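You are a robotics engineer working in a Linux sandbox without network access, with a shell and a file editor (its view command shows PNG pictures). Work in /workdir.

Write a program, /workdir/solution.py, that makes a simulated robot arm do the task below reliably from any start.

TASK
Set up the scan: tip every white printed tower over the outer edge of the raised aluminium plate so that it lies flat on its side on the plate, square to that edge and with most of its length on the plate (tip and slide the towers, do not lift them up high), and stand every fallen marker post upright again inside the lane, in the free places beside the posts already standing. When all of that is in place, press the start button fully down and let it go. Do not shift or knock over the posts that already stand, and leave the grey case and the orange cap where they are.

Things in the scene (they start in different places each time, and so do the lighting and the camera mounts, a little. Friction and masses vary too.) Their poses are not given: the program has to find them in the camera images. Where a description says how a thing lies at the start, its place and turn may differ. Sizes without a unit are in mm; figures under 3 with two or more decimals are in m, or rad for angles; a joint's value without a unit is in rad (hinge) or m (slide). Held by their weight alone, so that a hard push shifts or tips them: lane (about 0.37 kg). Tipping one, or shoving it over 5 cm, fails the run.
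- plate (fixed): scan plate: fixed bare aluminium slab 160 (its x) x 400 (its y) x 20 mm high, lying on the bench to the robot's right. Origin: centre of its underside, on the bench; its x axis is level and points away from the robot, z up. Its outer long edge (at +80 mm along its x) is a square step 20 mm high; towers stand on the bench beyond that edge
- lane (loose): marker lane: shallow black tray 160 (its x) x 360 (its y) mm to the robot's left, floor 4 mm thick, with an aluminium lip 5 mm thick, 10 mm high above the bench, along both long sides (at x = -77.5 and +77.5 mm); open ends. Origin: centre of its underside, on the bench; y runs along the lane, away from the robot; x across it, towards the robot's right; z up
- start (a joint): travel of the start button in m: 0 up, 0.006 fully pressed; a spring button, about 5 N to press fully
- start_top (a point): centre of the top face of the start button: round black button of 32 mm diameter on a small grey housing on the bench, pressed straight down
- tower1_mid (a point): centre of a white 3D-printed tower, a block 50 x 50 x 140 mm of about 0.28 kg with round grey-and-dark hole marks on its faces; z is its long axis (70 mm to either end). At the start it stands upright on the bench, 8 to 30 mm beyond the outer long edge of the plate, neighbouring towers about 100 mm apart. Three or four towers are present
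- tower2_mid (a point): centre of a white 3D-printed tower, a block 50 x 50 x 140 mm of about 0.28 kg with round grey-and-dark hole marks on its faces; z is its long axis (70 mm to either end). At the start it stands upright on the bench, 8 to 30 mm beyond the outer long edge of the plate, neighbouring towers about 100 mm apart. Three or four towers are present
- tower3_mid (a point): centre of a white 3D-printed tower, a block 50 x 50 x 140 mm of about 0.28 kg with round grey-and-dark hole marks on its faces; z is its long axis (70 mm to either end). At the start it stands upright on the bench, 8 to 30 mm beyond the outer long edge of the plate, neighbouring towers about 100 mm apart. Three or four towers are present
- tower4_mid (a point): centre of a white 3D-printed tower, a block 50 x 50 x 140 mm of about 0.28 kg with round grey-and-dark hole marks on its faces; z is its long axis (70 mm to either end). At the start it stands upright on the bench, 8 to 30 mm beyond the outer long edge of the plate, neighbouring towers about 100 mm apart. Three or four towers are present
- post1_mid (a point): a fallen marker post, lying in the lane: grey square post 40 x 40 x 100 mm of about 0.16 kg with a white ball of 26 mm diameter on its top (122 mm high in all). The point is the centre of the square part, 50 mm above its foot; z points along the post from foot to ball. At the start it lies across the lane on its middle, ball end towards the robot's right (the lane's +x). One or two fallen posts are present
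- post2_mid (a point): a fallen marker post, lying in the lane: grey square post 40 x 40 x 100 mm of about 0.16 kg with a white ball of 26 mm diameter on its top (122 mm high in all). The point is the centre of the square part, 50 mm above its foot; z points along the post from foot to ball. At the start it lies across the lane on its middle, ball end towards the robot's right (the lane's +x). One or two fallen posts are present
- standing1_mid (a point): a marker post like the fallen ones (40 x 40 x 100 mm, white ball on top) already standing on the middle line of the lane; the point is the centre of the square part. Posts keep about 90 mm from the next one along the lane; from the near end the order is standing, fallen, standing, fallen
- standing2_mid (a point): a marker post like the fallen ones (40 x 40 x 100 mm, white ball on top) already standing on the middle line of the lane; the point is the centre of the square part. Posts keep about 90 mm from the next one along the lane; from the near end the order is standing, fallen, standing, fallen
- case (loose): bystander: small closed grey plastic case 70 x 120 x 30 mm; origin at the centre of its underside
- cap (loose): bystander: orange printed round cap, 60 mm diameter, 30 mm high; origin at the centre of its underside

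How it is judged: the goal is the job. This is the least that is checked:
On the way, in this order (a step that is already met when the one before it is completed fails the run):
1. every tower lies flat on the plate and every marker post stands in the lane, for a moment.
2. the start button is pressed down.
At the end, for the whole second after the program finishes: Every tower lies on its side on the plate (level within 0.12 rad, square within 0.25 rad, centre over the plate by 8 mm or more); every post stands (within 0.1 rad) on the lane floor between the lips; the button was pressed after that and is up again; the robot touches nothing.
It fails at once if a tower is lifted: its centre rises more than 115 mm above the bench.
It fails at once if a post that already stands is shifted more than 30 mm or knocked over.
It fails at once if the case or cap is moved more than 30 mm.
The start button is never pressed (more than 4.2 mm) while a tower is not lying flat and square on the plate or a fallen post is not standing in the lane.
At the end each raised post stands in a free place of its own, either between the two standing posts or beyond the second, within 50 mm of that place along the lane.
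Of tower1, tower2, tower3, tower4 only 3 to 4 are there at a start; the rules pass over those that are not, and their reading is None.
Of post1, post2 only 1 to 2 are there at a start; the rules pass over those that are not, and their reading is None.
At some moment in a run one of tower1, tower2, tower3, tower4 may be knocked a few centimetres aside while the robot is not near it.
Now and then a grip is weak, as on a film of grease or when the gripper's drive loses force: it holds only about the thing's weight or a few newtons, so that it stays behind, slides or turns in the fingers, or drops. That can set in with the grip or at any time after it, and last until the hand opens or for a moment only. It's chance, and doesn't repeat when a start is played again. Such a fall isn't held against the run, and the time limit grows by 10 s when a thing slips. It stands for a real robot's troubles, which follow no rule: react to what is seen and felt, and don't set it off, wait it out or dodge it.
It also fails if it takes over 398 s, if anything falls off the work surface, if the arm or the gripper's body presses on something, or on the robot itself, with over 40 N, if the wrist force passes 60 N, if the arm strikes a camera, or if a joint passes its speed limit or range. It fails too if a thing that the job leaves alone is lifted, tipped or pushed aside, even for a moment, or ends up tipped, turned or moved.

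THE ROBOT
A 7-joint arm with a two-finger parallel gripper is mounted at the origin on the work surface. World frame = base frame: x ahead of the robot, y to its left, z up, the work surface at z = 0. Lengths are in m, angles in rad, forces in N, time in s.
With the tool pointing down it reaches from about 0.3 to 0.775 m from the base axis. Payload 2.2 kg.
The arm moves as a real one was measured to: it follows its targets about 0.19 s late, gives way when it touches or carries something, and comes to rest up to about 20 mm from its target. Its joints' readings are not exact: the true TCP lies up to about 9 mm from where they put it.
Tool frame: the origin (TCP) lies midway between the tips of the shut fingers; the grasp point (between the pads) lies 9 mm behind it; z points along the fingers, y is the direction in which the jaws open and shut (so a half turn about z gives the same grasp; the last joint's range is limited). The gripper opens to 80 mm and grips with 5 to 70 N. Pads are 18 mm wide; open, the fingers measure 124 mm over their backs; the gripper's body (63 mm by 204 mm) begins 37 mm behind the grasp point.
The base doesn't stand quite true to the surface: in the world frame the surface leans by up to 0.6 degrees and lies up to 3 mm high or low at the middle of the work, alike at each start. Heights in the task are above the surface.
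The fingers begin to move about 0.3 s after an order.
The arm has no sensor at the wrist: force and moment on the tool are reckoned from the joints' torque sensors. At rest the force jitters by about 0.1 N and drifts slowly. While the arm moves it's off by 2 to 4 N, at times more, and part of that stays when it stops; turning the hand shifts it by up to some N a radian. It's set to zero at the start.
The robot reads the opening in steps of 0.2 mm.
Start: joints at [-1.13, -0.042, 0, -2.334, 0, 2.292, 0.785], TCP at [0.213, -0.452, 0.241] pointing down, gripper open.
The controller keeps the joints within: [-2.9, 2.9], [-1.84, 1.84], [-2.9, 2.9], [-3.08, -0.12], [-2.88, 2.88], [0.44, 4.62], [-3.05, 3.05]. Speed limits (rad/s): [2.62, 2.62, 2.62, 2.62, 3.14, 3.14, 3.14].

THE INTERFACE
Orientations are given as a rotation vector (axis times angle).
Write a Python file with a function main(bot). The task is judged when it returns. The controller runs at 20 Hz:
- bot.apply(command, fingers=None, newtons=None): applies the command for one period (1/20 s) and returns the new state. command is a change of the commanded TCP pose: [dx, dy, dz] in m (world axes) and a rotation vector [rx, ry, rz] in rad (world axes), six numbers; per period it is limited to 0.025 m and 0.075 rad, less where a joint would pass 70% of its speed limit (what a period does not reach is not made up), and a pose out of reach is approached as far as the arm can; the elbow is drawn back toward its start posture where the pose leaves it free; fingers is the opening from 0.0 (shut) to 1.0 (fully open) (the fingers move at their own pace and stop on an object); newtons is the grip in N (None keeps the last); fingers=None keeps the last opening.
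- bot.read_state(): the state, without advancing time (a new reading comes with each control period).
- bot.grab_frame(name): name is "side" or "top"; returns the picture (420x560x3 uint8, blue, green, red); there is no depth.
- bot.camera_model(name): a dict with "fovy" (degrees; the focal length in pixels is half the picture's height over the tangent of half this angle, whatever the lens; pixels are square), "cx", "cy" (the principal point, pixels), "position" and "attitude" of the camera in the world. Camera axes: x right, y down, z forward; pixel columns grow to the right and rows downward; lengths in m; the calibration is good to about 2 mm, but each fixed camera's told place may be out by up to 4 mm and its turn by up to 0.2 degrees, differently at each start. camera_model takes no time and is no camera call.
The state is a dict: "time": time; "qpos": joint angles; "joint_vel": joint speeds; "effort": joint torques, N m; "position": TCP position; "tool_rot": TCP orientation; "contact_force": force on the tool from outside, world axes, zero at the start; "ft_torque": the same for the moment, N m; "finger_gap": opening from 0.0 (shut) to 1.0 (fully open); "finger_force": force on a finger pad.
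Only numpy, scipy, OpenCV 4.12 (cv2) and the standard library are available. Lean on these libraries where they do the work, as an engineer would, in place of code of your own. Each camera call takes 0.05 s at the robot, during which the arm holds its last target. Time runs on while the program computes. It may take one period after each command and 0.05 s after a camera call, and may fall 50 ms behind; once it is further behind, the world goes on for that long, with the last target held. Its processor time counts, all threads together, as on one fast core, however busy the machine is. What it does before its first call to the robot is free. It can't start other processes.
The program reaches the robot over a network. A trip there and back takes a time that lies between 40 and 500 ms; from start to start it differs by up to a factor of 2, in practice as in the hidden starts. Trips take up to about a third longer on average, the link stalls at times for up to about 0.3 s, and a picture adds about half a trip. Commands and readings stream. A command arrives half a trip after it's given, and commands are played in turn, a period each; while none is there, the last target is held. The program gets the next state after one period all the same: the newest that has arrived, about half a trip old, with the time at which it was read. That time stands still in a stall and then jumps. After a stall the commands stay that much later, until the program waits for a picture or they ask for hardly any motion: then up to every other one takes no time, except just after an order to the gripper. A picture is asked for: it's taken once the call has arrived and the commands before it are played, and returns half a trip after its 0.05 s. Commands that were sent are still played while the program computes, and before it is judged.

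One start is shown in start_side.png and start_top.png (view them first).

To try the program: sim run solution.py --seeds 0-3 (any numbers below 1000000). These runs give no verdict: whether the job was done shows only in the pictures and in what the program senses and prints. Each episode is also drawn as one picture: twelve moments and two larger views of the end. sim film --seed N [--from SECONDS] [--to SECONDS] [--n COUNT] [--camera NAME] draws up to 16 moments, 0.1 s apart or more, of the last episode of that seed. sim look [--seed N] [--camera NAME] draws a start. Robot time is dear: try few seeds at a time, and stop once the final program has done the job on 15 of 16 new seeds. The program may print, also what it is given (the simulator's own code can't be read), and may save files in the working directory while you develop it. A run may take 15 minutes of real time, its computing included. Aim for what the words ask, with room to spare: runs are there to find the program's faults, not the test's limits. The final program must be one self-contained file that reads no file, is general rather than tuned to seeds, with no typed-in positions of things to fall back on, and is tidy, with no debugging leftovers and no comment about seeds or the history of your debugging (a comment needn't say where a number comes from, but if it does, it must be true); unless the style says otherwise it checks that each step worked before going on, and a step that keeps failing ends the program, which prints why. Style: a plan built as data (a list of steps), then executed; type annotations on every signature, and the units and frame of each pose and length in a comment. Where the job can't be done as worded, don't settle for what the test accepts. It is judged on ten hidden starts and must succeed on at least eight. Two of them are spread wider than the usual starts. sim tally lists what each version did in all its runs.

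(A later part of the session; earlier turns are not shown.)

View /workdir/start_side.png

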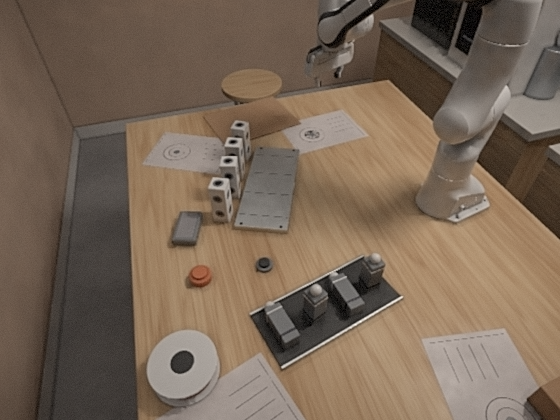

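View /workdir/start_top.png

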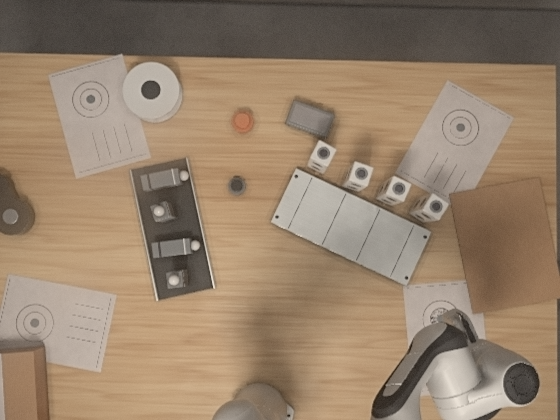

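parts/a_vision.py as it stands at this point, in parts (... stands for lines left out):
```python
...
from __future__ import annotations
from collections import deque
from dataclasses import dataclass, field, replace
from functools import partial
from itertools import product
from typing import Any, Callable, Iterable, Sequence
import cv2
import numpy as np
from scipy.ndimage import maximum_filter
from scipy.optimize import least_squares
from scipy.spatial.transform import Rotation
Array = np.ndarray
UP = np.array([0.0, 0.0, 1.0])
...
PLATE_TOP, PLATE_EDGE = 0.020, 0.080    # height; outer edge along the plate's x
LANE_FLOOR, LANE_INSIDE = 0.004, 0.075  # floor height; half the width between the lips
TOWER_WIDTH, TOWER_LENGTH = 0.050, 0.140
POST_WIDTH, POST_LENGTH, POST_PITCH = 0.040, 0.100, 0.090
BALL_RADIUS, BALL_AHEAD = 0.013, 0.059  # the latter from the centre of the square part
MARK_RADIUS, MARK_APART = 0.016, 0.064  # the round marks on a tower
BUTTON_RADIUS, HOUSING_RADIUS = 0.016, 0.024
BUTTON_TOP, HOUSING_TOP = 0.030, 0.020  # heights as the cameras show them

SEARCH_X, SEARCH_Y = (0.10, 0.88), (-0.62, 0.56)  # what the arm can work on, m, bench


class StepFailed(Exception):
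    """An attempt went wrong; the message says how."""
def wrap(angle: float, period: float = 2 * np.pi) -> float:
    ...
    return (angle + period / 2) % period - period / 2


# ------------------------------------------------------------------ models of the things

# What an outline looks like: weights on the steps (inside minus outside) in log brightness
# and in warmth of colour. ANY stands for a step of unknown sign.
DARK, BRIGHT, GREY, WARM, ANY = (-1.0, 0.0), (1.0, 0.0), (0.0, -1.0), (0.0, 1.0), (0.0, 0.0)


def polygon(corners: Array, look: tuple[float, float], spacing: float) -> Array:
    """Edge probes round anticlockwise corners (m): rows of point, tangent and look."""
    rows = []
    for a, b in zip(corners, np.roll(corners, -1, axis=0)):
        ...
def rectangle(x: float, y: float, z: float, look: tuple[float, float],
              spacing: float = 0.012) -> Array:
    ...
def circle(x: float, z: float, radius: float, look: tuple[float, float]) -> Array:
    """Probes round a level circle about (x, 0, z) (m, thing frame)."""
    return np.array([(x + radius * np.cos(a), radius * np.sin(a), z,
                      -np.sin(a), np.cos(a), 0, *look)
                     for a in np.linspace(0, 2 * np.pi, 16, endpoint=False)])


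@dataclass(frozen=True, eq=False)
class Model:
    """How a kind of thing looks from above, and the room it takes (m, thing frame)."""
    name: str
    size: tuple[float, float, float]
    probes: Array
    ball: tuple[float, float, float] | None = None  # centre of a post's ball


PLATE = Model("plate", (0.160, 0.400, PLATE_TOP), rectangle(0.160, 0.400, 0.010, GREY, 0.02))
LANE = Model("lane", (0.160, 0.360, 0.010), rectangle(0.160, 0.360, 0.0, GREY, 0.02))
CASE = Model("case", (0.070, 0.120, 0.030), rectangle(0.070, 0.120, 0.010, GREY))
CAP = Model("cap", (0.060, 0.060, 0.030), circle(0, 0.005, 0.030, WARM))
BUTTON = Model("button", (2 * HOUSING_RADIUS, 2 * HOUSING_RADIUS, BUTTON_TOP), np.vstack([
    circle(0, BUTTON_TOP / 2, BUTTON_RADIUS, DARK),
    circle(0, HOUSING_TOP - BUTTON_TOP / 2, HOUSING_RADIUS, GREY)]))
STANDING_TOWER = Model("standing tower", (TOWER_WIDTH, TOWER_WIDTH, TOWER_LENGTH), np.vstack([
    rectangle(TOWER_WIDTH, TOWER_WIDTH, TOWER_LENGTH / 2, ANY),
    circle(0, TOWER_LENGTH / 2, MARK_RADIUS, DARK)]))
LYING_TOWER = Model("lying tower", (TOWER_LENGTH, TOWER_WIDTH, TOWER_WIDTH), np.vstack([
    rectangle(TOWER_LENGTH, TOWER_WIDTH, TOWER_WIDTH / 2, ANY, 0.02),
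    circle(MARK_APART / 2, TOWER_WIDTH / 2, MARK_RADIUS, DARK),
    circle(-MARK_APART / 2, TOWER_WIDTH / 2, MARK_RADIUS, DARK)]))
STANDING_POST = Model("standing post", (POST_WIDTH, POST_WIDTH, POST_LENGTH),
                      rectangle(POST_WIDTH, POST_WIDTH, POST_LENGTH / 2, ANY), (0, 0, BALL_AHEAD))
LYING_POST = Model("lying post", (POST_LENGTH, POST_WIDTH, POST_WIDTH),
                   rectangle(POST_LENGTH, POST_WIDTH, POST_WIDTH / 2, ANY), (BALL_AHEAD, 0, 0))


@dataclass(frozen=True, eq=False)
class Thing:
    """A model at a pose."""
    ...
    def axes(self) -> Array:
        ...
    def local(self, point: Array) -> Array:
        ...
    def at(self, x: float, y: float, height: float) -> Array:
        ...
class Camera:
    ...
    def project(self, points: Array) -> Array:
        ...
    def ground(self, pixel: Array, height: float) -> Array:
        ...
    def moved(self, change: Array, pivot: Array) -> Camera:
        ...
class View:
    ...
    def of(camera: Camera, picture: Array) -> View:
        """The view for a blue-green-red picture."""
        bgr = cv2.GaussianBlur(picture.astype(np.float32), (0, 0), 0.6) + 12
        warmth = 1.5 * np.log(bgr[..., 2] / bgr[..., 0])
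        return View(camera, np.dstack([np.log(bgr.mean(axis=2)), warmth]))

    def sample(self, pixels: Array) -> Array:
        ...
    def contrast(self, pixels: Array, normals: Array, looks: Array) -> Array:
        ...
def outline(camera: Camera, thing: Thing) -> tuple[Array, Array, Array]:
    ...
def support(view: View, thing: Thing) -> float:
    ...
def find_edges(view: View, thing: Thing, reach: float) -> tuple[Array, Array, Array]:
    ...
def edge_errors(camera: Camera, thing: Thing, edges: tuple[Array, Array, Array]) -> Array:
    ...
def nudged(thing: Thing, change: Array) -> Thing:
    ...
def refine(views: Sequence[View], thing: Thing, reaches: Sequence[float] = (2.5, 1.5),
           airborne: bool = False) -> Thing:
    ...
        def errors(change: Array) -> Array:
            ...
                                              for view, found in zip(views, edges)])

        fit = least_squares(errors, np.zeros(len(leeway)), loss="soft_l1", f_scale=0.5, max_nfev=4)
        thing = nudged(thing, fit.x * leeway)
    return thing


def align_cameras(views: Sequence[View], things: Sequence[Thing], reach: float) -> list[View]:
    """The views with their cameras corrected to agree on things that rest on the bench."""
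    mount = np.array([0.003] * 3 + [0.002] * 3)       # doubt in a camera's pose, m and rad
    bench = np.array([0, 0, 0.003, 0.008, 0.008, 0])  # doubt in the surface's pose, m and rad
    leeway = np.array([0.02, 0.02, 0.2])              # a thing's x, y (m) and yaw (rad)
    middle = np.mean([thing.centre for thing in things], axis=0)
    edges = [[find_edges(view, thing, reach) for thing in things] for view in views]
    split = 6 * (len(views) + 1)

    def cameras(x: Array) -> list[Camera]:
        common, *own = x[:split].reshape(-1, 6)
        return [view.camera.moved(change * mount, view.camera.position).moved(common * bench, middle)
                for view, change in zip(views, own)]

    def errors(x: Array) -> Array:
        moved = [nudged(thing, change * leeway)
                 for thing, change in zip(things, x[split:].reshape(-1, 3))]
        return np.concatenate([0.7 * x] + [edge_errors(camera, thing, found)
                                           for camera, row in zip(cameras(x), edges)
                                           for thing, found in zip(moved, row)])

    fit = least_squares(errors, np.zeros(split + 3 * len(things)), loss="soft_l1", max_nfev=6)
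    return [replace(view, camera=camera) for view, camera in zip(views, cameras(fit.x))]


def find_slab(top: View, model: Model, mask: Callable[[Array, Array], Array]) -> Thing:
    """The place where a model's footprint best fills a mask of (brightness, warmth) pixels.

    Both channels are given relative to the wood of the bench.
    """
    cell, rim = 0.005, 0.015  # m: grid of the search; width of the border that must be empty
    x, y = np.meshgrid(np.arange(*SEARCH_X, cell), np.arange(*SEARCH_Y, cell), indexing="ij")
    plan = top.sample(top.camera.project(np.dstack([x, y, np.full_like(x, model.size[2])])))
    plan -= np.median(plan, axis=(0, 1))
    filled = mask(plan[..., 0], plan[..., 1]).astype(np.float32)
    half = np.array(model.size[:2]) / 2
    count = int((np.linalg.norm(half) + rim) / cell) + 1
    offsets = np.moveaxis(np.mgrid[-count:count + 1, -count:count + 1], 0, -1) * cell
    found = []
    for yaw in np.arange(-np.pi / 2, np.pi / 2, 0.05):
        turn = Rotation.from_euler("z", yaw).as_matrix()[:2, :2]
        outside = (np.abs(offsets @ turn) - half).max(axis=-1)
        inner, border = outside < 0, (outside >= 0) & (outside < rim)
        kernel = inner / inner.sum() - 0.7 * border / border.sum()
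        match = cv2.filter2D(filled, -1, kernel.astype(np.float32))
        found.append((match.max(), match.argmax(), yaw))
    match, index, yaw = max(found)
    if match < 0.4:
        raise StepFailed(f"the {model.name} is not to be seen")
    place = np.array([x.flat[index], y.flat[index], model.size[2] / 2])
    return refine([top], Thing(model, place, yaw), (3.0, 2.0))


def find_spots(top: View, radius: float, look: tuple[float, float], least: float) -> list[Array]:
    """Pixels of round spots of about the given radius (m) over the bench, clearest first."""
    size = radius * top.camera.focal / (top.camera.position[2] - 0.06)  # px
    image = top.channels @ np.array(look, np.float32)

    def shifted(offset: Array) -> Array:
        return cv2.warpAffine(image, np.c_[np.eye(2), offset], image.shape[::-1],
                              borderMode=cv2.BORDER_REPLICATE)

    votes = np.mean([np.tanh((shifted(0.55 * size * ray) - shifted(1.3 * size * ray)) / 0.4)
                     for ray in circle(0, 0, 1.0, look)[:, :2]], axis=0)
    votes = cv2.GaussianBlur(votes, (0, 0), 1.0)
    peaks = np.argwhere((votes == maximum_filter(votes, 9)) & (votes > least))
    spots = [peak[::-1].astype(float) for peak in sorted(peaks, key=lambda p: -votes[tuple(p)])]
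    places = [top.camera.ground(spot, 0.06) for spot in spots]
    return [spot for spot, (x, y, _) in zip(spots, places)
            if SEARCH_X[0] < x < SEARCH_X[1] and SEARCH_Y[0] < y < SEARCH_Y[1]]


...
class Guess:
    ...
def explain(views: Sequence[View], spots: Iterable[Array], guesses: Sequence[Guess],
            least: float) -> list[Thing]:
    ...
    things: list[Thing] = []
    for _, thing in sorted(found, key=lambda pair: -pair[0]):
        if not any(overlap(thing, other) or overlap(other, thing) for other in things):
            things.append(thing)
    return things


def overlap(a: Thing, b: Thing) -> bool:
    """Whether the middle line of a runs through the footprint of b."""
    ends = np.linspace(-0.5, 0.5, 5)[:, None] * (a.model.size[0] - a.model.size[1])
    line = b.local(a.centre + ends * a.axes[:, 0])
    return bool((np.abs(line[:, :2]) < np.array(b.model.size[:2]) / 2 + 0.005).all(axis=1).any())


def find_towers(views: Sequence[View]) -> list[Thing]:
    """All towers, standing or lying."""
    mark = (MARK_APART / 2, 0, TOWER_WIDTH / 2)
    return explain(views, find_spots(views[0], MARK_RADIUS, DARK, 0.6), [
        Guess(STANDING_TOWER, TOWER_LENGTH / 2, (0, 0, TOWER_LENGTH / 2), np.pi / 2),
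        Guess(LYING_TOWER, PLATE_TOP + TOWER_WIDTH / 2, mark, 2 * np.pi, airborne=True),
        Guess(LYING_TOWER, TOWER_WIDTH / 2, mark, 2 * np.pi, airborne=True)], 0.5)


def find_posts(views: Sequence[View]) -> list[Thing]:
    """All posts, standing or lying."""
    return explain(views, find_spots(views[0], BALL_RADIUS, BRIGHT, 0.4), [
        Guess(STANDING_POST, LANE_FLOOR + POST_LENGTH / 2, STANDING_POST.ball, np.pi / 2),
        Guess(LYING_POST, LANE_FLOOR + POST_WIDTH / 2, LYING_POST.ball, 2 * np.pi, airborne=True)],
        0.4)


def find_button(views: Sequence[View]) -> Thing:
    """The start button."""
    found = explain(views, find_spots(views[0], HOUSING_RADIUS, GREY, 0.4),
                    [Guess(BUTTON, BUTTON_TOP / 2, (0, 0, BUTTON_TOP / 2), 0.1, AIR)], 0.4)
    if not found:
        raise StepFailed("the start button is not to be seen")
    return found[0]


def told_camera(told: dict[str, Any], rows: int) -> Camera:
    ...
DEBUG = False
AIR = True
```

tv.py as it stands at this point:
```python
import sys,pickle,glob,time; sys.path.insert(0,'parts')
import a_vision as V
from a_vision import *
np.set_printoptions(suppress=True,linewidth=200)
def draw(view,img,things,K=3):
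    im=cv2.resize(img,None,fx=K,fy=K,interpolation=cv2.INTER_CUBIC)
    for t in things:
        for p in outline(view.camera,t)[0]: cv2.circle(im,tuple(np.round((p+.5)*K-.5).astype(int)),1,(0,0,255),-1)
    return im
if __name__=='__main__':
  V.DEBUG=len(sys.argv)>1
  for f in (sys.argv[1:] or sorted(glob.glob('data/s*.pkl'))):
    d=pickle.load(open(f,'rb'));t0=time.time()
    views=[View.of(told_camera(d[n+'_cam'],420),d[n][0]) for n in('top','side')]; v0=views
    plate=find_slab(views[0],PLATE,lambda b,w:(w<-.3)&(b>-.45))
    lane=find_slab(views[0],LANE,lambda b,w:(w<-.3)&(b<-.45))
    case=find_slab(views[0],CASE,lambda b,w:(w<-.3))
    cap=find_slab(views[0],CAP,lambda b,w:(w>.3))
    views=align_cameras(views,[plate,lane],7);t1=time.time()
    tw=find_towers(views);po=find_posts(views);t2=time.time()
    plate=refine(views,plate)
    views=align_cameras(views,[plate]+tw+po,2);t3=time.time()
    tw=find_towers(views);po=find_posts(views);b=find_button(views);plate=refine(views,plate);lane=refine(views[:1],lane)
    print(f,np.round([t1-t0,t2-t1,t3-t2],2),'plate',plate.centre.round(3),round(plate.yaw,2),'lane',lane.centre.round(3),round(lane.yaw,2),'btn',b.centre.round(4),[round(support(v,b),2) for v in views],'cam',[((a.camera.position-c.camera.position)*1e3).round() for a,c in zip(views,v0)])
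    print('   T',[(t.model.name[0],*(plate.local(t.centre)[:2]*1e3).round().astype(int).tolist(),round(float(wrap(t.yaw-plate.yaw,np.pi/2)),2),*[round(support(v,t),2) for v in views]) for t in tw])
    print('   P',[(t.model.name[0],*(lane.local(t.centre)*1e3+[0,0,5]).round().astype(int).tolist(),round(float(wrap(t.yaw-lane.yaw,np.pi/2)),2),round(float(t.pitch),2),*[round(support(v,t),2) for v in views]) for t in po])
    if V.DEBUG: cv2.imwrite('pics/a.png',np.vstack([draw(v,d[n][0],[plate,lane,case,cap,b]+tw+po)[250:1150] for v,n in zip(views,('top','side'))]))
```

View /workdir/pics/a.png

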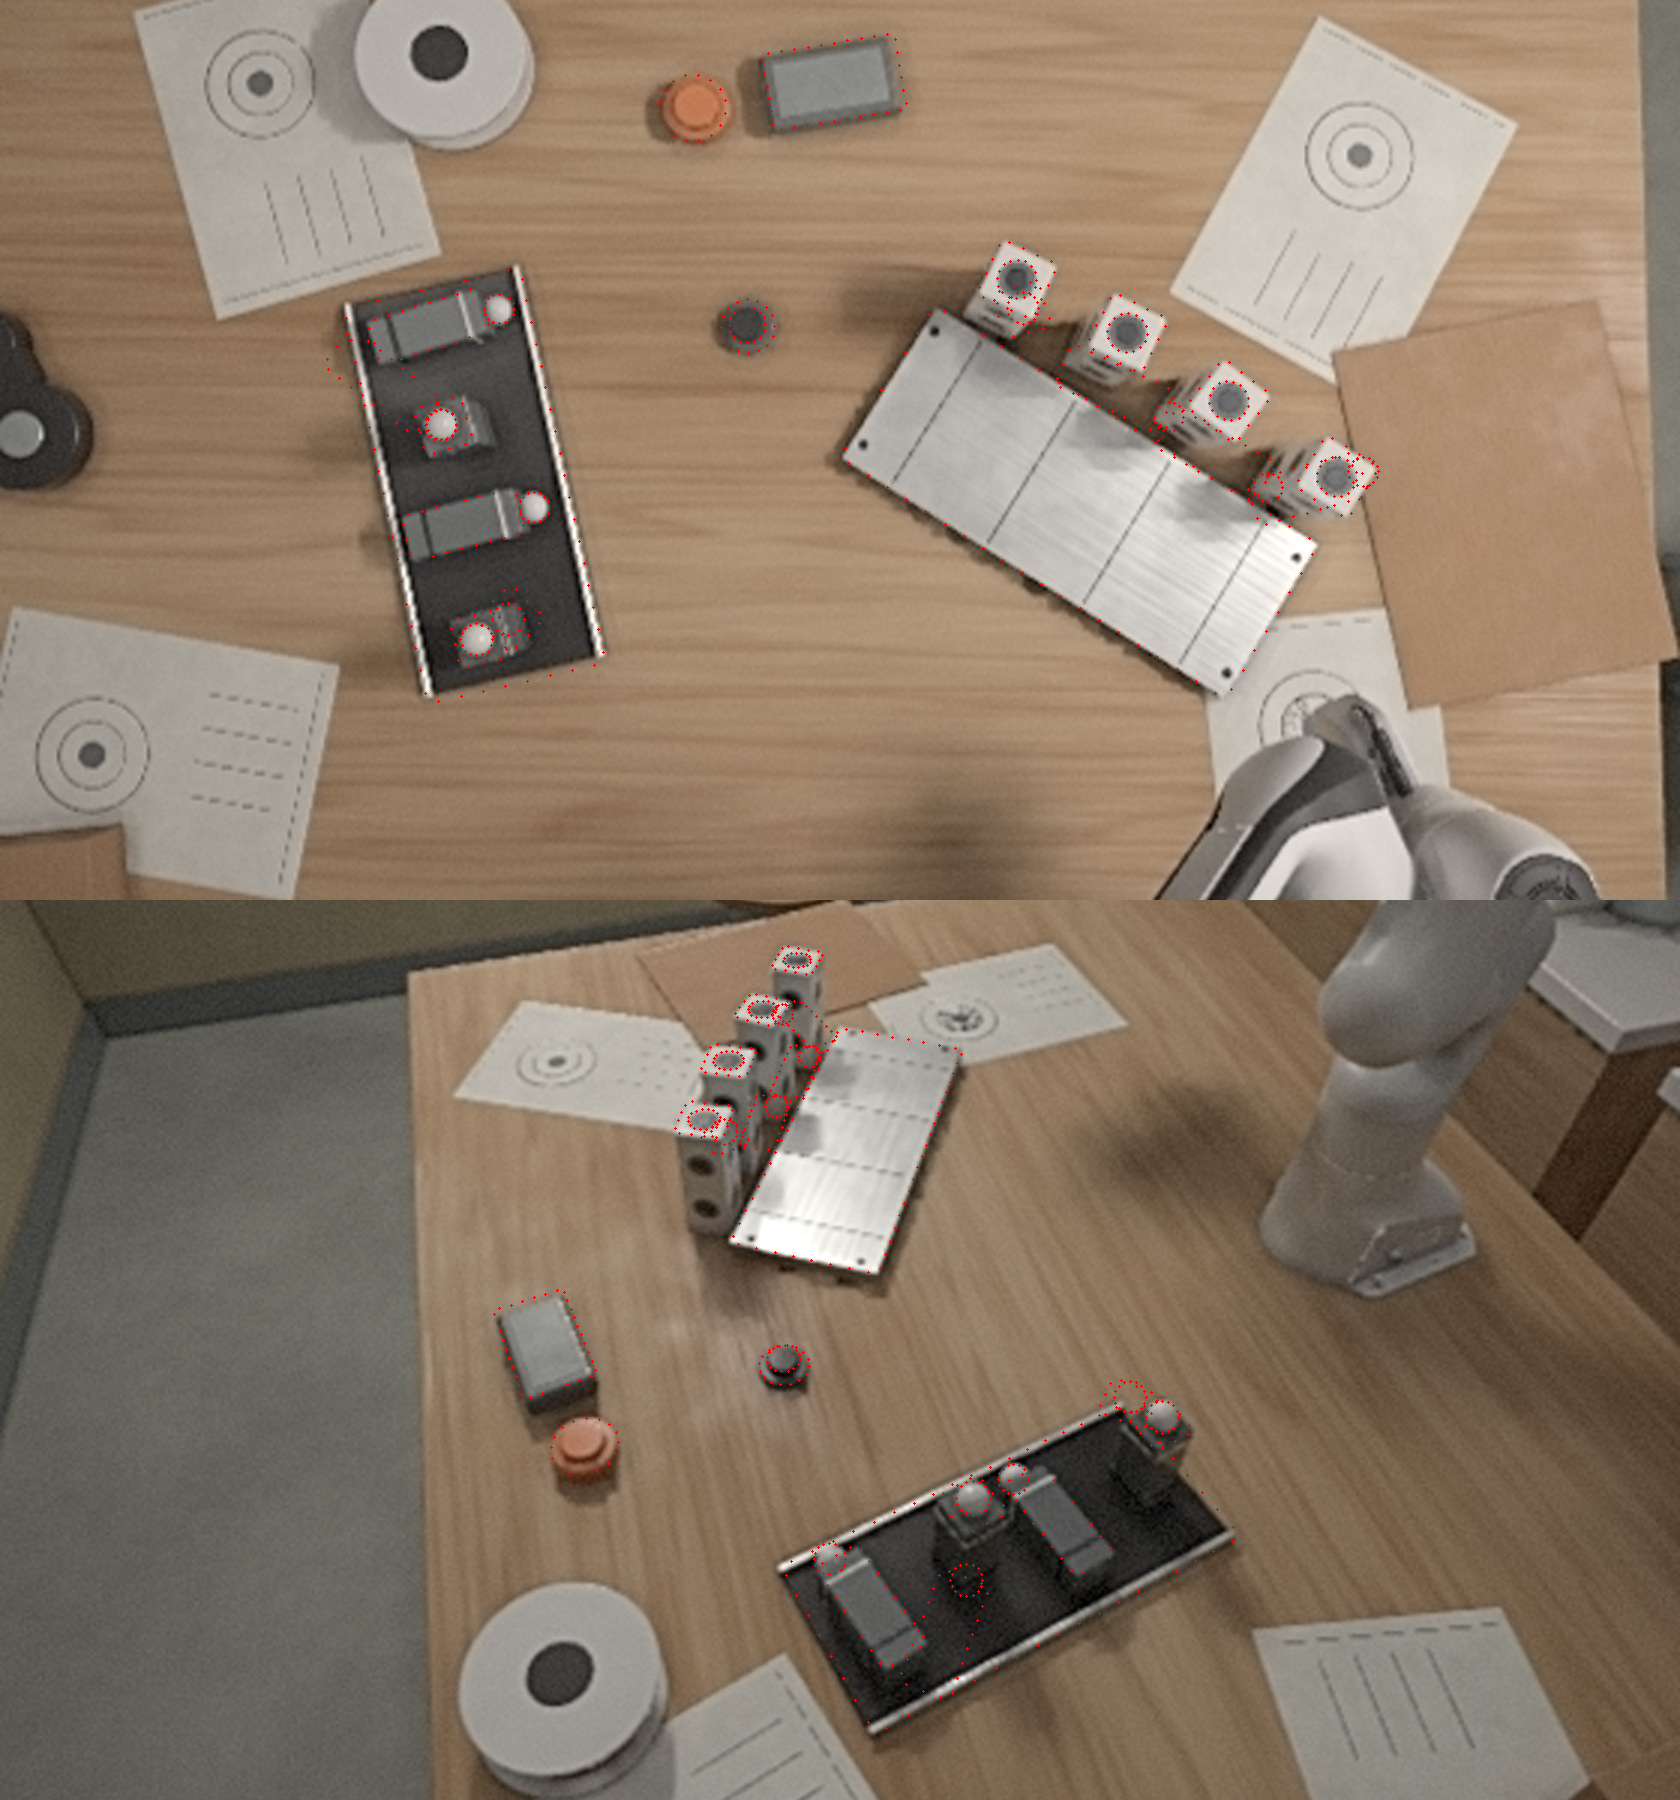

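```bash
cd /workdir; python3 - <<'E'
import re
s=open('parts/a_vision.py').read()
s=s.replace("(0, 0), 0.6) + 12","(0, 0), 0.6) + 25").replace("warmth = 1.5 *","warmth = 1.7 *")
s=s.replace('''def align_cameras(views: Sequence[View], things: Sequence[Thing], reach: float) -> list[View]:
    """The views with their cameras corrected to agree on things that rest on the bench."""''','''def align_cameras(told: Sequence[Camera], views: Sequence[View], things: Sequence[Thing],
                  reach: float) -> list[View]:
    """The views with the told cameras corrected to agree on things that rest on the bench."""''')
s=s.replace('''        return [view.camera.moved(change * mount, view.camera.position).moved(common * bench, middle)
                for view, change in zip(views, own)]''','''        return [camera.moved(change * mount, camera.position).moved(common * bench, middle)
                for camera, change in zip(told, own)]''')
a=s.index("def find_spots"); b=s.index("def overlap")
s=s[:a]+'''def find_spots(top: View, radius: float, look: tuple[float, float], least: float,
               near: Thing, reach: float) -> list[Array]:
    """Pixels of round spots of about the given radius (m) within reach (m) of a thing."""
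    size = radius * top.camera.focal / (top.camera.position[2] - 0.06)  # px
    image = top.channels @ np.array(look, np.float32)

    def shifted(offset: Array) -> Array:
        return cv2.warpAffine(image, np.c_[np.eye(2), offset], image.shape[::-1],
                              borderMode=cv2.BORDER_REPLICATE)

    steps = np.sort([shifted(0.5 * size * ray) - shifted(1.3 * size * ray)
                     for ray in circle(0, 0, 1.0, look)[:, :2]], axis=0)
    votes = cv2.GaussianBlur(steps[2:8].mean(axis=0), (0, 0), 0.8)  # the weaker directions decide
    peaks = np.argwhere((votes == maximum_filter(votes, 11)) & (votes > least))[:, ::-1]
    limit = np.array(near.model.size[:2]) / 2 + reach
    return [peak for peak in peaks.astype(float)
            if (np.abs(near.local(top.camera.ground(peak, 0.06))[:2]) < limit).all()]


@dataclass(frozen=True)
class Guess:
    """One way to explain a round spot."""
    model: Model
    height: float                     # m, of the thing's centre above the bench
    spot: tuple[float, float, float]  # m, the spot in the thing's frame
    turns: float                      # rad, the range of yaw to try
    airborne: bool = False            # whether it may rest askew on something


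def fit_guess(views: Sequence[View], spot: Array, guess: Guess) -> tuple[float, Thing]:
    """The best fit of a guess at a spot (px) of the top view, and its support in the views."""
    top = views[0]
    anchor = top.camera.ground(spot, guess.height + guess.spot[2])
    tries = [Thing(guess.model, anchor - Rotation.from_euler("z", yaw).apply(guess.spot), yaw)
             for yaw in np.arange(0, guess.turns, 0.1)]
    thing = refine([top], max(tries, key=partial(support, top)), (2.5,))
    thing = refine(views, thing, airborne=guess.airborne)
    if DEBUG: print('   ', thing.model.name, np.round(thing.centre, 3), np.round([thing.yaw, thing.pitch], 2), np.round([support(view, thing) for view in views], 2))
    return float(np.mean([support(view, thing) for view in views])), thing


def explain(views: Sequence[View], spots: Iterable[Array], guesses: Sequence[Guess],
            least: float) -> list[Thing]:
    """The things that best explain the spots of the top view, clearest first, none overlapping."""
    fits = [max((fit_guess(views, spot, guess) for guess in guesses), key=lambda fit: fit[0])
            for spot in spots]
    things: list[Thing] = []
    for score, thing in sorted(fits, key=lambda fit: -fit[0]):
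        if score > least and not any(overlap(thing, old) or overlap(old, thing) for old in things):
            things.append(thing)
    return things


'''+s[b:]
s=s.replace("def find_towers(views: Sequence[View])","def find_towers(views: Sequence[View], plate: Thing)").replace("MARK_RADIUS, DARK, 0.6)","MARK_RADIUS, DARK, 0.15, plate, 0.2)")
s=s.replace("def find_posts(views: Sequence[View])","def find_posts(views: Sequence[View], lane: Thing)").replace("BALL_RADIUS, BRIGHT, 0.4)","BALL_RADIUS, BRIGHT, 0.1, lane, 0.15)")
s=s.replace("def find_button(views: Sequence[View])","def find_button(views: Sequence[View], lane: Thing)").replace("HOUSING_RADIUS, GREY, 0.4)","HOUSING_RADIUS, GREY, 0.2, lane, 0.6)")
s=s.replace("BUTTON_TOP, HOUSING_TOP = 0.030, 0.020","BUTTON_TOP, HOUSING_TOP = 0.026, 0.012")
open('parts/a_vision.py','w').write(s)
s=open('tv.py').read()
s=s.replace("align_cameras(views,","align_cameras([v.camera for v in v0],views,").replace("find_towers(views)","find_towers(views,plate)").replace("find_posts(views)","find_posts(views,lane)").replace("find_button(views)","find_button(views,lane)").replace("V.DEBUG=len(sys.argv)>1","V.DEBUG=0").replace("if V.DEBUG:","if len(sys.argv)>1:")
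open('tv.py','w').write(s)
E
python3 tv.py | tr -d ",'"
```

```text
data/s00.pkl [0.71 0.97 0.34] plate [ 0.407 -0.137  0.01 ] -0.6 lane [0.524 0.243 0.005] -1.17 btn [0.6767 0.0931 0.0061] [0.7 0.65] cam [array([  0.   2. -10.]) array([ 3.  0. -5.])]
   T [(s 125 149 0.14 0.83 0.8) (s 130 -48 -0.03 0.83 0.78) (s 115 47 0.06 0.83 0.76) (s 130 -153 -0.09 0.79 0.73)]
   P [(s -7 42 54 -0.05 0.0 0.79 0.82) (s 4 -138 54 -0.06 0.0 0.79 0.7) (l -1 125 21 -0.04 0.01 0.87 0.6)]
data/s01.pkl [0.73 1.18 0.37] plate [ 0.504 -0.146  0.01 ] -0.35 lane [0.498 0.208 0.005] -1.26 btn [0.7098 0.0576 0.0067] [0.63 0.67] cam [array([ 3. -1. -6.]) array([ 0.  2. -3.])]
   T [(s 131 152 -0.05 0.77 0.78) (s 119 -146 -0.03 0.79 0.77) (s 117 -50 -0.07 0.79 0.69)]
   P [(l -9 -44 24 -0.11 0.01 0.91 0.79) (l 1 141 21 -0.05 0.0 0.83 0.72) (s 3 54 54 0.12 0.0 0.74 0.65) (s -7 -123 54 -0.09 0.0 0.78 0.41)]
data/s07.pkl [0.67 0.94 0.29] plate [ 0.495 -0.306  0.01 ] -0.54 lane [0.497 0.109 0.005] -1.14 btn [ 0.6181 -0.0444  0.0063] [0.72 0.67] cam [array([ 4. -3. -9.]) array([ 2. -3. -2.])]
   T [(s 116 150 0.15 0.86 0.68) (s 133 -46 0.11 0.59 0.82) (s 119 47 -0.14 0.74 0.65)]
   P [(s -8 49 54 -0.08 0.0 0.83 0.81) (s 4 -127 54 -0.1 0.0 0.88 0.65) (l -6 149 21 0.09 0.0 0.84 0.68)]
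data/s08.pkl [0.68 1.12 0.34] plate [ 0.422 -0.273  0.01 ] -0.4 lane [0.463 0.096 0.005] -1.27 btn [0.6966 0.0045 0.0064] [0.75 0.5] cam [array([ -7.   1. -10.]) array([-5. -1. -8.])]
   T [(s 119 -50 0.05 0.86 0.88) (s 114 146 -0.05 0.86 0.84) (s 130 45 -0.08 0.85 0.79) (s 117 -153 -0.01 0.77 0.85)]
   P [(l -1 -43 23 -0.11 -0.04 0.91 0.56) (l 5 137 22 -0.1 0.01 0.82 0.65) (s -7 48 54 -0.01 0.0 0.78 0.47)]
data/s09.pkl [0.69 1.39 0.33] plate [ 0.511 -0.211  0.01 ] -0.4 lane [0.545 0.229 0.005] -1.12 btn [0.6977 0.0397 0.0069] [0.76 0.56] cam [array([ 0. 11. -2.]) array([ 2.  6. -5.])]
   T [(s 129 156 0.03 0.81 0.76) (s 120 -46 0.07 0.8 0.72) (s 119 54 0.16 0.81 0.71) (s 114 -146 0.14 0.69 0.78)]
   P [(s -1 43 54 -0.12 0.0 0.81 0.78) (l -8 -49 24 -0.07 0.01 0.8 0.72) (s 8 -144 54 0.0 0.0 0.79 0.67) (l -3 125 22 -0.1 -0.03 0.84 0.56)]
data/s10.pkl [0.64 1.21 0.4 ] plate [ 0.47  -0.163  0.01 ] -0.56 lane [0.529 0.185 0.005] -1.14 btn [0.668  0.0574 0.0076] [0.7 0.54] cam [array([-1. -1. -5.]) array([ 1. -3. -1.])]
   T [(s 125 -146 0.11 0.8 0.87) (s 124 148 0.03 0.84 0.8) (s 119 54 0.14 0.82 0.81) (s 117 -47 0.11 0.81 0.82)]
   P [(l -7 -40 25 0.05 -0.01 0.79 0.61) (s -2 -127 54 -0.08 0.0 0.77 0.55) (l 2 139 25 -0.08 0.03 0.77 0.51) (s 8 52 54 -0.07 0.0 0.72 0.53)]
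data/s11.pkl [0.67 1.12 0.27] plate [ 0.514 -0.24   0.01 ] -0.59 lane [0.538 0.251 0.005] -1.33 btn [0.6434 0.0511 0.0055] [0.49 0.44] cam [array([ 2.  5. -5.]) array([-3.  3. -7.])]
   T [(s 126 -50 -0.02 0.83 0.76) (s 132 47 -0.01 0.88 0.69) (s 126 -152 0.1 0.75 0.74)]
   P [(s -8 43 54 -0.04 0.0 0.78 0.75) (l 2 -58 21 -0.07 0.01 0.89 0.59) (s 8 -145 54 -0.06 0.0 0.81 0.21)]
data/s12.pkl [0.72 1.38 0.4 ] plate [ 0.449 -0.264  0.01 ] -0.55 lane [0.46  0.273 0.005] -1.34 btn [0.6037 0.0307 0.009 ] [0.67 0.31] cam [array([  6.   6. -12.]) array([  2.   0. -15.])]
   T [(s 123 -45 -0.1 0.85 0.9) (s 117 -151 0.0 0.83 0.87) (s 126 54 0.1 0.9 0.78) (s 116 153 0.12 0.88 0.7)]
   P [(l -8 -34 23 0.03 0.01 0.88 0.75) (s -1 -131 54 0.01 0.0 0.84 0.76) (s 6 47 54 0.06 0.0 0.74 0.77) (l -1 141 22 0.07 -0.03 0.83 0.65)]
Traceback (most recent call last):
  File "/workdir/tv.py", line 16, in <module>
    lane=find_slab(views[0],LANE,lambda b,w:(w<-.3)&(b<-.45))
  File "/workdir/parts/a_vision.py", line 298, in find_slab
    raise StepFailed(f"the {model.name} is not to be seen")
a_vision.StepFailed: the lane is not to be seen
```

```bash
cd /workdir; cat > t2.py <<'E'
from tv import *
T=[]
for s in (8,11,13,21):
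    d=pickle.load(open(f'data/s{s:02d}.pkl','rb'))
    T.append(np.vstack([cv2.resize(d['top'][0][130:330,100:270],None,fx=2.4,fy=2.4,interpolation=cv2.INTER_CUBIC),cv2.resize(d['side'][0][220:420,240:410],None,fx=2.4,fy=2.4,interpolation=cv2.INTER_CUBIC)]))
    v=View.of(told_camera(d['top_cam'],420),d['top'][0]); c=v.channels-np.median(v.channels[100:350,50:500],axis=(0,1))
    T[-1]=np.vstack([T[-1]]+[cv2.cvtColor(cv2.resize(np.clip(180+c[100:340,100:500,k]*160,0,255).astype('u1'),(408,245)),8) for k in(0,1)])
    print(np.median(v.channels[100:350,50:500],axis=(0,1)))
cv2.imwrite('pics/a.png',np.hstack(T))
E
python3 t2.py
```

View /workdir/pics/a.png

```text
[5.1119404  0.59901714]
[5.1552424 0.6588596]
[5.042792 0.5868  ]
[5.036978  0.5922965]
```

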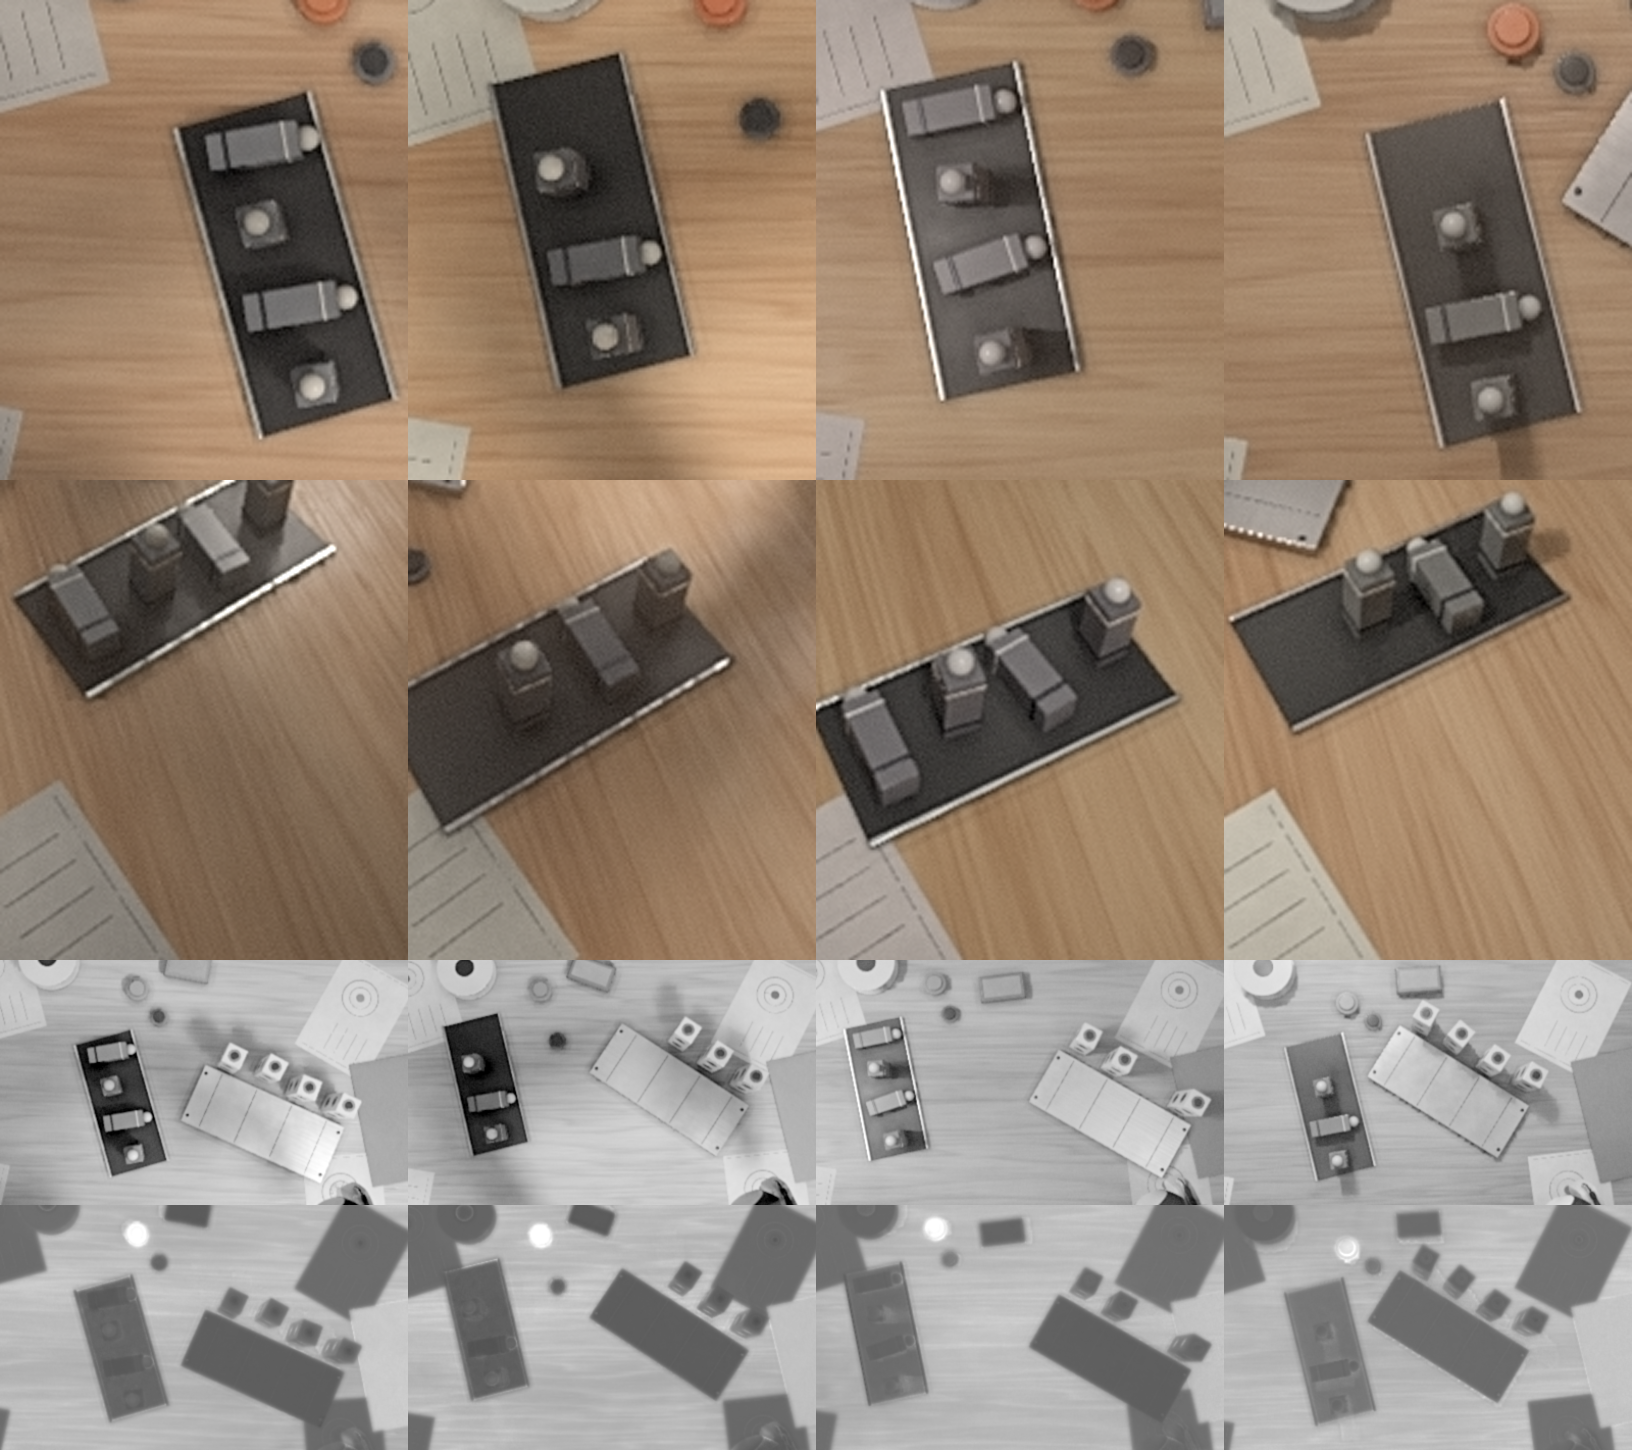

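```bash
cd /workdir; python3 - <<'E'
s=open('parts/a_vision.py').read()
s=s.replace('''DARK, BRIGHT, GREY, WARM, ANY = (-1.0, 0.0), (1.0, 0.0), (0.0, -1.0), (0.0, 1.0), (0.0, 0.0)''','''DARK, PALE, GREY, WARM, ANY = (-1.0, 0.0), (1.0, -1.0), (0.0, -1.0), (0.0, 1.0), (0.0, 0.0)''').replace("BRIGHT","PALE")
s=s.replace("rectangle(POST_LENGTH, POST_WIDTH, POST_WIDTH / 2, ANY)","rectangle(POST_LENGTH, POST_WIDTH, POST_WIDTH / 2, PALE)")
s=s.replace('''def find_slab(top: View, model: Model, mask: Callable[[Array, Array], Array]) -> Thing:
    """The place where a model's footprint best fills a mask of (brightness, warmth) pixels.

    Both channels are given relative to the wood of the bench.
    """''','''def find_slab(top: View, model: Model, side: float = 0.0) -> Thing:
    """Where a model's footprint best fits a patch of its colour on the wooden bench.

    A side of +1 or -1 keeps its centre to the robot's left or right.
    """''')
s=s.replace('''    plan -= np.median(plan, axis=(0, 1))
    filled = mask(plan[..., 0], plan[..., 1]).astype(np.float32)
''','''    warmth = plan[..., 1] / np.median(plan[..., 1])  # 1 on wood, about 0 on grey
    filled = np.clip((warmth - 1) * model.probes[0, 7] * 4 - 1, 0, 1).astype(np.float32)
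''')
s=s.replace("match = cv2.filter2D(filled, -1, kernel.astype(np.float32))","match = cv2.filter2D(filled, -1, kernel.astype(np.float32)) * (side * y >= 0)")
s=s.replace("return float(np.mean([support(view, thing) for view in views])), thing","return float(np.average([support(view, thing) for view in views], weights=(2, 1))), thing")
s=s.replace('''    fits = [max((fit_guess(views, spot, guess) for guess in guesses), key=lambda fit: fit[0])
            for spot in spots]
    things: list[Thing] = []
    for score, thing in sorted(fits, key=lambda fit: -fit[0]):
        if score > least and not any(overlap(thing, old) or overlap(old, thing) for old in things):
            things.append(thing)
    return things
''','''    fits = [(*fit_guess(views, spot, guess), index)
            for (index, spot), guess in product(enumerate(spots), guesses)]
    things: dict[int, Thing] = {}
    for score, thing, index in sorted(fits, key=lambda fit: -fit[0]):
        if score > least and index not in things and not any(
                overlap(thing, other) or overlap(other, thing) for other in things.values()):
            things[index] = thing
    return list(things.values())
''')
s=s.replace("BUTTON_TOP, HOUSING_TOP = 0.026, 0.012","BUTTON_TOP, HOUSING_TOP = 0.020, 0.010")
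open('parts/a_vision.py','w').write(s)
s=open('tv.py').read()
s=s.replace("lambda b,w:(w<-.3)&(b>-.45)","-1").replace("lambda b,w:(w<-.3)&(b<-.45)","1").replace(",lambda b,w:(w<-.3))",")").replace(",lambda b,w:(w>.3))",")")
s=s.replace("np.round([t1-t0,t2-t1,t3-t2],2),'plate',plate.centre.round(3),round(plate.yaw,2),'lane',lane.centre.round(3),round(lane.yaw,2),","round(t2-t1,1),case.centre[:2].round(2),cap.centre[:2].round(2),")
open('tv.py','w').write(s)
E
python3 tv.py | tr -d ",'" | sed 's/array//g; s/ 0\./ ./g; s/  */ /g'
```

```text
data/s00.pkl 1.2 [ .84 -0.06] [0.78 .12] btn [0.6767 .093 .0064] [0.7 .74] cam [([ 1. 2. -10.]) ([ 3. 1. -5.])]
 T [(s 125 149 .15 .83 .8) (s 130 -48 -0.03 .83 .78) (s 115 47 .04 .83 .76) (s 130 -152 -0.1 .79 .73)]
 P [(s -7 42 54 -0.05 .0 .79 .82) (s 4 -138 54 -0.05 .0 .78 .77) (l -1 125 21 -0.04 .0 .85 .61)]
data/s01.pkl 1.4 [ .8 -0.11] [0.79 .11] btn [0.7104 .0576 .0071] [0.61 .72] cam [([ 7. -1. -6.]) ([ 2. 2. -3.])]
 T [(s 120 -145 -0.02 .79 .77) (s 131 152 -0.05 .77 .78) (s 117 -50 -0.07 .79 .69)]
 P [(l -8 -57 25 -0.11 .0 .87 .75) (l 2 128 21 -0.06 -0.01 .81 .75) (s 4 42 54 .13 .0 .73 .67) (s -5 -136 54 -0.09 .0 .78 .49)]
data/s07.pkl 1.2 [ .84 -0.07] [0.81 .13] btn [ .6182 -0.0444 .006 ] [0.72 .81] cam [([ 4. -2. -8.]) ([ 2. -3. -3.])]
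 T [(s 116 150 .14 .86 .68) (s 119 47 -0.14 .74 .65) (s 133 -46 .11 .58 .82)]
 P [(s 4 -138 54 -0.1 .0 .88 .74) (s -8 38 54 -0.07 .0 .82 .81) (l -6 138 21 .09 -0.01 .82 .64)]
data/s08.pkl 1.5 [ .83 -0.07] [0.77 .06] btn [0.6963 .0043 .0068] [0.75 .59] cam [([-2. -1. -9.]) ([-2. -2. -6.])]
 T [(s 119 -49 .05 .86 .88) (s 115 146 -0.05 .86 .84) (s 130 46 -0.08 .85 .79) (s 118 -153 -0.01 .77 .85)]
 P [(l 5 137 22 -0.1 .01 .81 .7) (l -2 -43 23 -0.11 -0.03 .86 .59) (s -7 48 54 -0.01 .0 .78 .42) (s 4 -129 54 -0.09 .0 .82 -0.08)]
data/s09.pkl 1.5 [ .8 -0.05] [0.8 .11] btn [0.697 .0409 .0074] [0.77 .65] cam [([ 3. 10. -6.]) ([ 4. 5. -7.])]
 T [(s 129 156 .03 .8 .76) (s 118 55 .16 .81 .71) (s 119 -46 .08 .8 .72) (s 113 -144 .12 .7 .78)]
 P [(s -1 42 54 -0.12 .0 .81 .8) (l -8 -50 24 -0.07 -0.0 .81 .71) (s 8 -144 54 .0 .0 .79 .74) (l -3 124 22 -0.11 -0.04 .85 .62)]
data/s10.pkl 1.4 [ .76 -0.13] [0.82 .06] btn [0.6681 .0573 .0081] [0.7 .61] cam [([-2. -1. -6.]) ([ 1. -3. -1.])]
 T [(s 124 148 .04 .84 .8) (s 125 -146 .12 .8 .88) (s 118 53 .14 .82 .81) (s 117 -47 .11 .81 .82)]
 P [(l -7 -40 25 .05 -0.04 .81 .6) (s -3 -128 54 -0.08 .0 .78 .66) (l 1 138 24 -0.08 .01 .77 .64) (s 8 51 54 -0.07 .0 .72 .62)]
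data/s11.pkl 1.3 [ .83 -0.04] [0.78 .1 ] btn [0.6436 .0506 .0044] [0.49 .49] cam [([ 2. 5. -5.]) ([-3. 3. -7.])]
 T [(s 132 47 -0.01 .88 .69) (s 126 -50 -0.01 .83 .76) (s 126 -152 .11 .75 .74)]
 P [(l 2 -58 22 -0.07 .0 .88 .66) (s -8 43 54 -0.05 .0 .78 .75) (s 8 -145 54 -0.06 .0 .81 .31)]
data/s12.pkl 1.7 [ .82 -0.05] [0.8 .08] btn [0.6035 .0309 .008 ] [0.67 .43] cam [([ 6. 5. -12.]) ([ 1. -0. -14.])]
 T [(s 123 -45 -0.1 .85 .9) (s 127 54 .09 .9 .78) (s 117 -151 .0 .83 .87) (s 116 153 .12 .88 .7)]
 P [(s -1 -132 54 .01 .0 .84 .8) (l -8 -35 23 .03 .0 .87 .68) (l -1 140 22 .07 -0.04 .84 .62) (s 6 45 54 .06 .0 .74 .79)]
data/s13.pkl 1.1 [ .78 -0.05] [0.79 .13] btn [0.7092 .0865 .0069] [0.56 .71] cam [([ 5. -0. -9.]) ([ 6. 4. -8.])]
 T [(s 119 53 .0 .83 .8) (s 128 155 .03 .84 .67) (s 116 -150 .01 .77 .74)]
 P [(l 1 129 19 -0.0 -0.01 .87 .66) (l 2 -46 22 .12 -0.0 .82 .67) (s 10 -143 54 .01 .0 .65 .79) (s 5 41 54 -0.17 .0 .65 .75)]
data/s14.pkl 1.4 [ .79 -0.11] [0.8 .13] btn [ .7047 -0.0339 .0066] [0.71 .75] cam [([ 7. 7. -10.]) ([ 2. 5. -11.])]
 T [(s 124 55 -0.02 .86 .91) (s 120 -47 -0.05 .86 .89) (s 128 -146 .02 .83 .79)]
 P [(s -5 -144 54 .01 .0 .87 .79) (l 3 -51 21 .07 -0.02 .83 .68) (s 10 42 54 -0.1 .0 .76 .76)]
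data/s15.pkl 1.3 [ .78 -0.11] [0.77 .12] btn [0.5834 .0328 .0071] [0.55 .68] cam [([ 8. 3. -7.]) ([ 5. 2. -6.])]
 T [(s 130 153 .01 .86 .91) (s 122 54 .14 .84 .94) (s 127 -145 .14 .88 .81) (s 124 -52 .14 .85 .87)]
 P [(l -1 122 20 -0.11 -0.01 .84 .71) (s -7 37 54 -0.13 .0 .74 .77) (s -4 -137 54 -0.0 .0 .8 .64)]
data/s16.pkl 1.6 [ .77 -0.11] [0.73 .13] btn [0.585 .0671 .0081] [0.76 .44] cam [([-5. -4. -4.]) ([-6. -3. 1.])]
 T [(s 131 47 -0.04 .9 .85) (s 117 147 -0.03 .88 .87) (s 126 -54 -0.08 .88 .86) (s 117 -148 .15 .85 .86)]
 P [(l 5 -45 23 .03 -0.03 .86 .69) (s 5 -140 54 .07 .0 .82 .74) (l -2 126 23 .04 -0.02 .87 .59) (s 5 42 54 .14 .0 .77 .71)]
data/s17.pkl .8 [ .77 -0.1 ] [0.79 .11] btn [ .6826 -0.0376 .007 ] [0.54 .77] cam [([ 5. 1. -7.]) ([ 2. 3. -8.])]
 T [(s 131 153 -0.08 .82 .82) (s 125 -48 -0.1 .82 .79) (s 117 50 -0.01 .8 .81) (s 116 -143 -0.16 .76 .71)]
 P [(s 2 49 54 .08 .0 .77 .8) (l 0 147 22 .1 -0.01 .76 .71) (s -2 -124 54 .14 .0 .73 .75)]
data/s18.pkl 1.2 [ .82 -0.11] [0.75 .12] btn [0.7103 .0025 .0076] [0.75 .82] cam [([-3. 8. -5.]) ([-2. 4. -7.])]
 T [(s 131 144 .01 .87 .86) (s 127 -49 .06 .77 .79) (s 129 -146 -0.16 .72 .8)]
 P [(l -8 133 22 -0.02 -0.01 .84 .72) (s -2 54 54 .05 .0 .77 .82) (s 3 -129 54 .11 .0 .84 .68)]
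data/s19.pkl 1.4 [ .78 -0.15] [0.79 .1 ] btn [ .6844 -0.1262 .0095] [0.66 .17] cam [([-3. -1. -5.]) ([-1. -1. -2.])]
 T [(s 129 149 .12 .9 .87) (s 116 45 -0.01 .88 .87) (s 122 -149 .03 .86 .89)]
 P [(l -1 -36 23 -0.02 -0.03 .87 .64) (s -2 -127 54 -0.15 .0 .82 .69) (s -5 54 54 .01 .0 .73 .77) (l -7 146 21 .01 .01 .81 .55)]
data/s20.pkl 1.1 [ .81 -0.07] [0.79 .08] btn [0.6884 .0382 .0061] [0.61 .64] cam [([ 3. -1. -5.]) ([-0. -1. -4.])]
 T [(s 127 150 -0.06 .94 .91) (s 123 50 -0.12 .87 .87) (s 121 -156 .1 .83 .88)]
 P [(s -4 52 54 .04 .0 .84 .84) (l 3 -46 23 -0.07 -0.0 .86 .58) (s 9 -133 54 -0.06 .0 .72 .33)]
data/s21.pkl .9 [ .81 -0.1 ] [0.75 .09] btn [0.7017 .0235 .0084] [0.54 .79] cam [([ -1. -1. -11.]) ([ 3. 3. -3.])]
 T [(s 133 -152 .05 .83 .83) (s 120 149 .03 .82 .83) (s 123 52 -0.13 .87 .7) (s 119 -52 -0.04 .85 .73)]
 P [(l -6 -56 26 -0.05 -0.0 .85 .7) (s 0 -142 54 -0.09 .0 .81 .72) (s 6 40 54 -0.02 .0 .77 .74)]
data/s22.pkl 1.4 [ .8 -0.02] [0.74 .09] btn [0.5928 .0879 .0098] [0.61 .54] cam [([ -1. 2. -13.]) ([-1. -1. -8.])]
 T [(s 126 149 .02 .86 .79) (s 121 47 .01 .88 .7) (s 123 -149 .1 .82 .81) (s 122 -53 .11 .85 .72)]
 P [(l -2 -42 26 .02 -0.02 .92 .67) (s 7 -127 54 -0.12 .0 .83 .71) (s -7 53 54 .04 .0 .77 .78)]
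```

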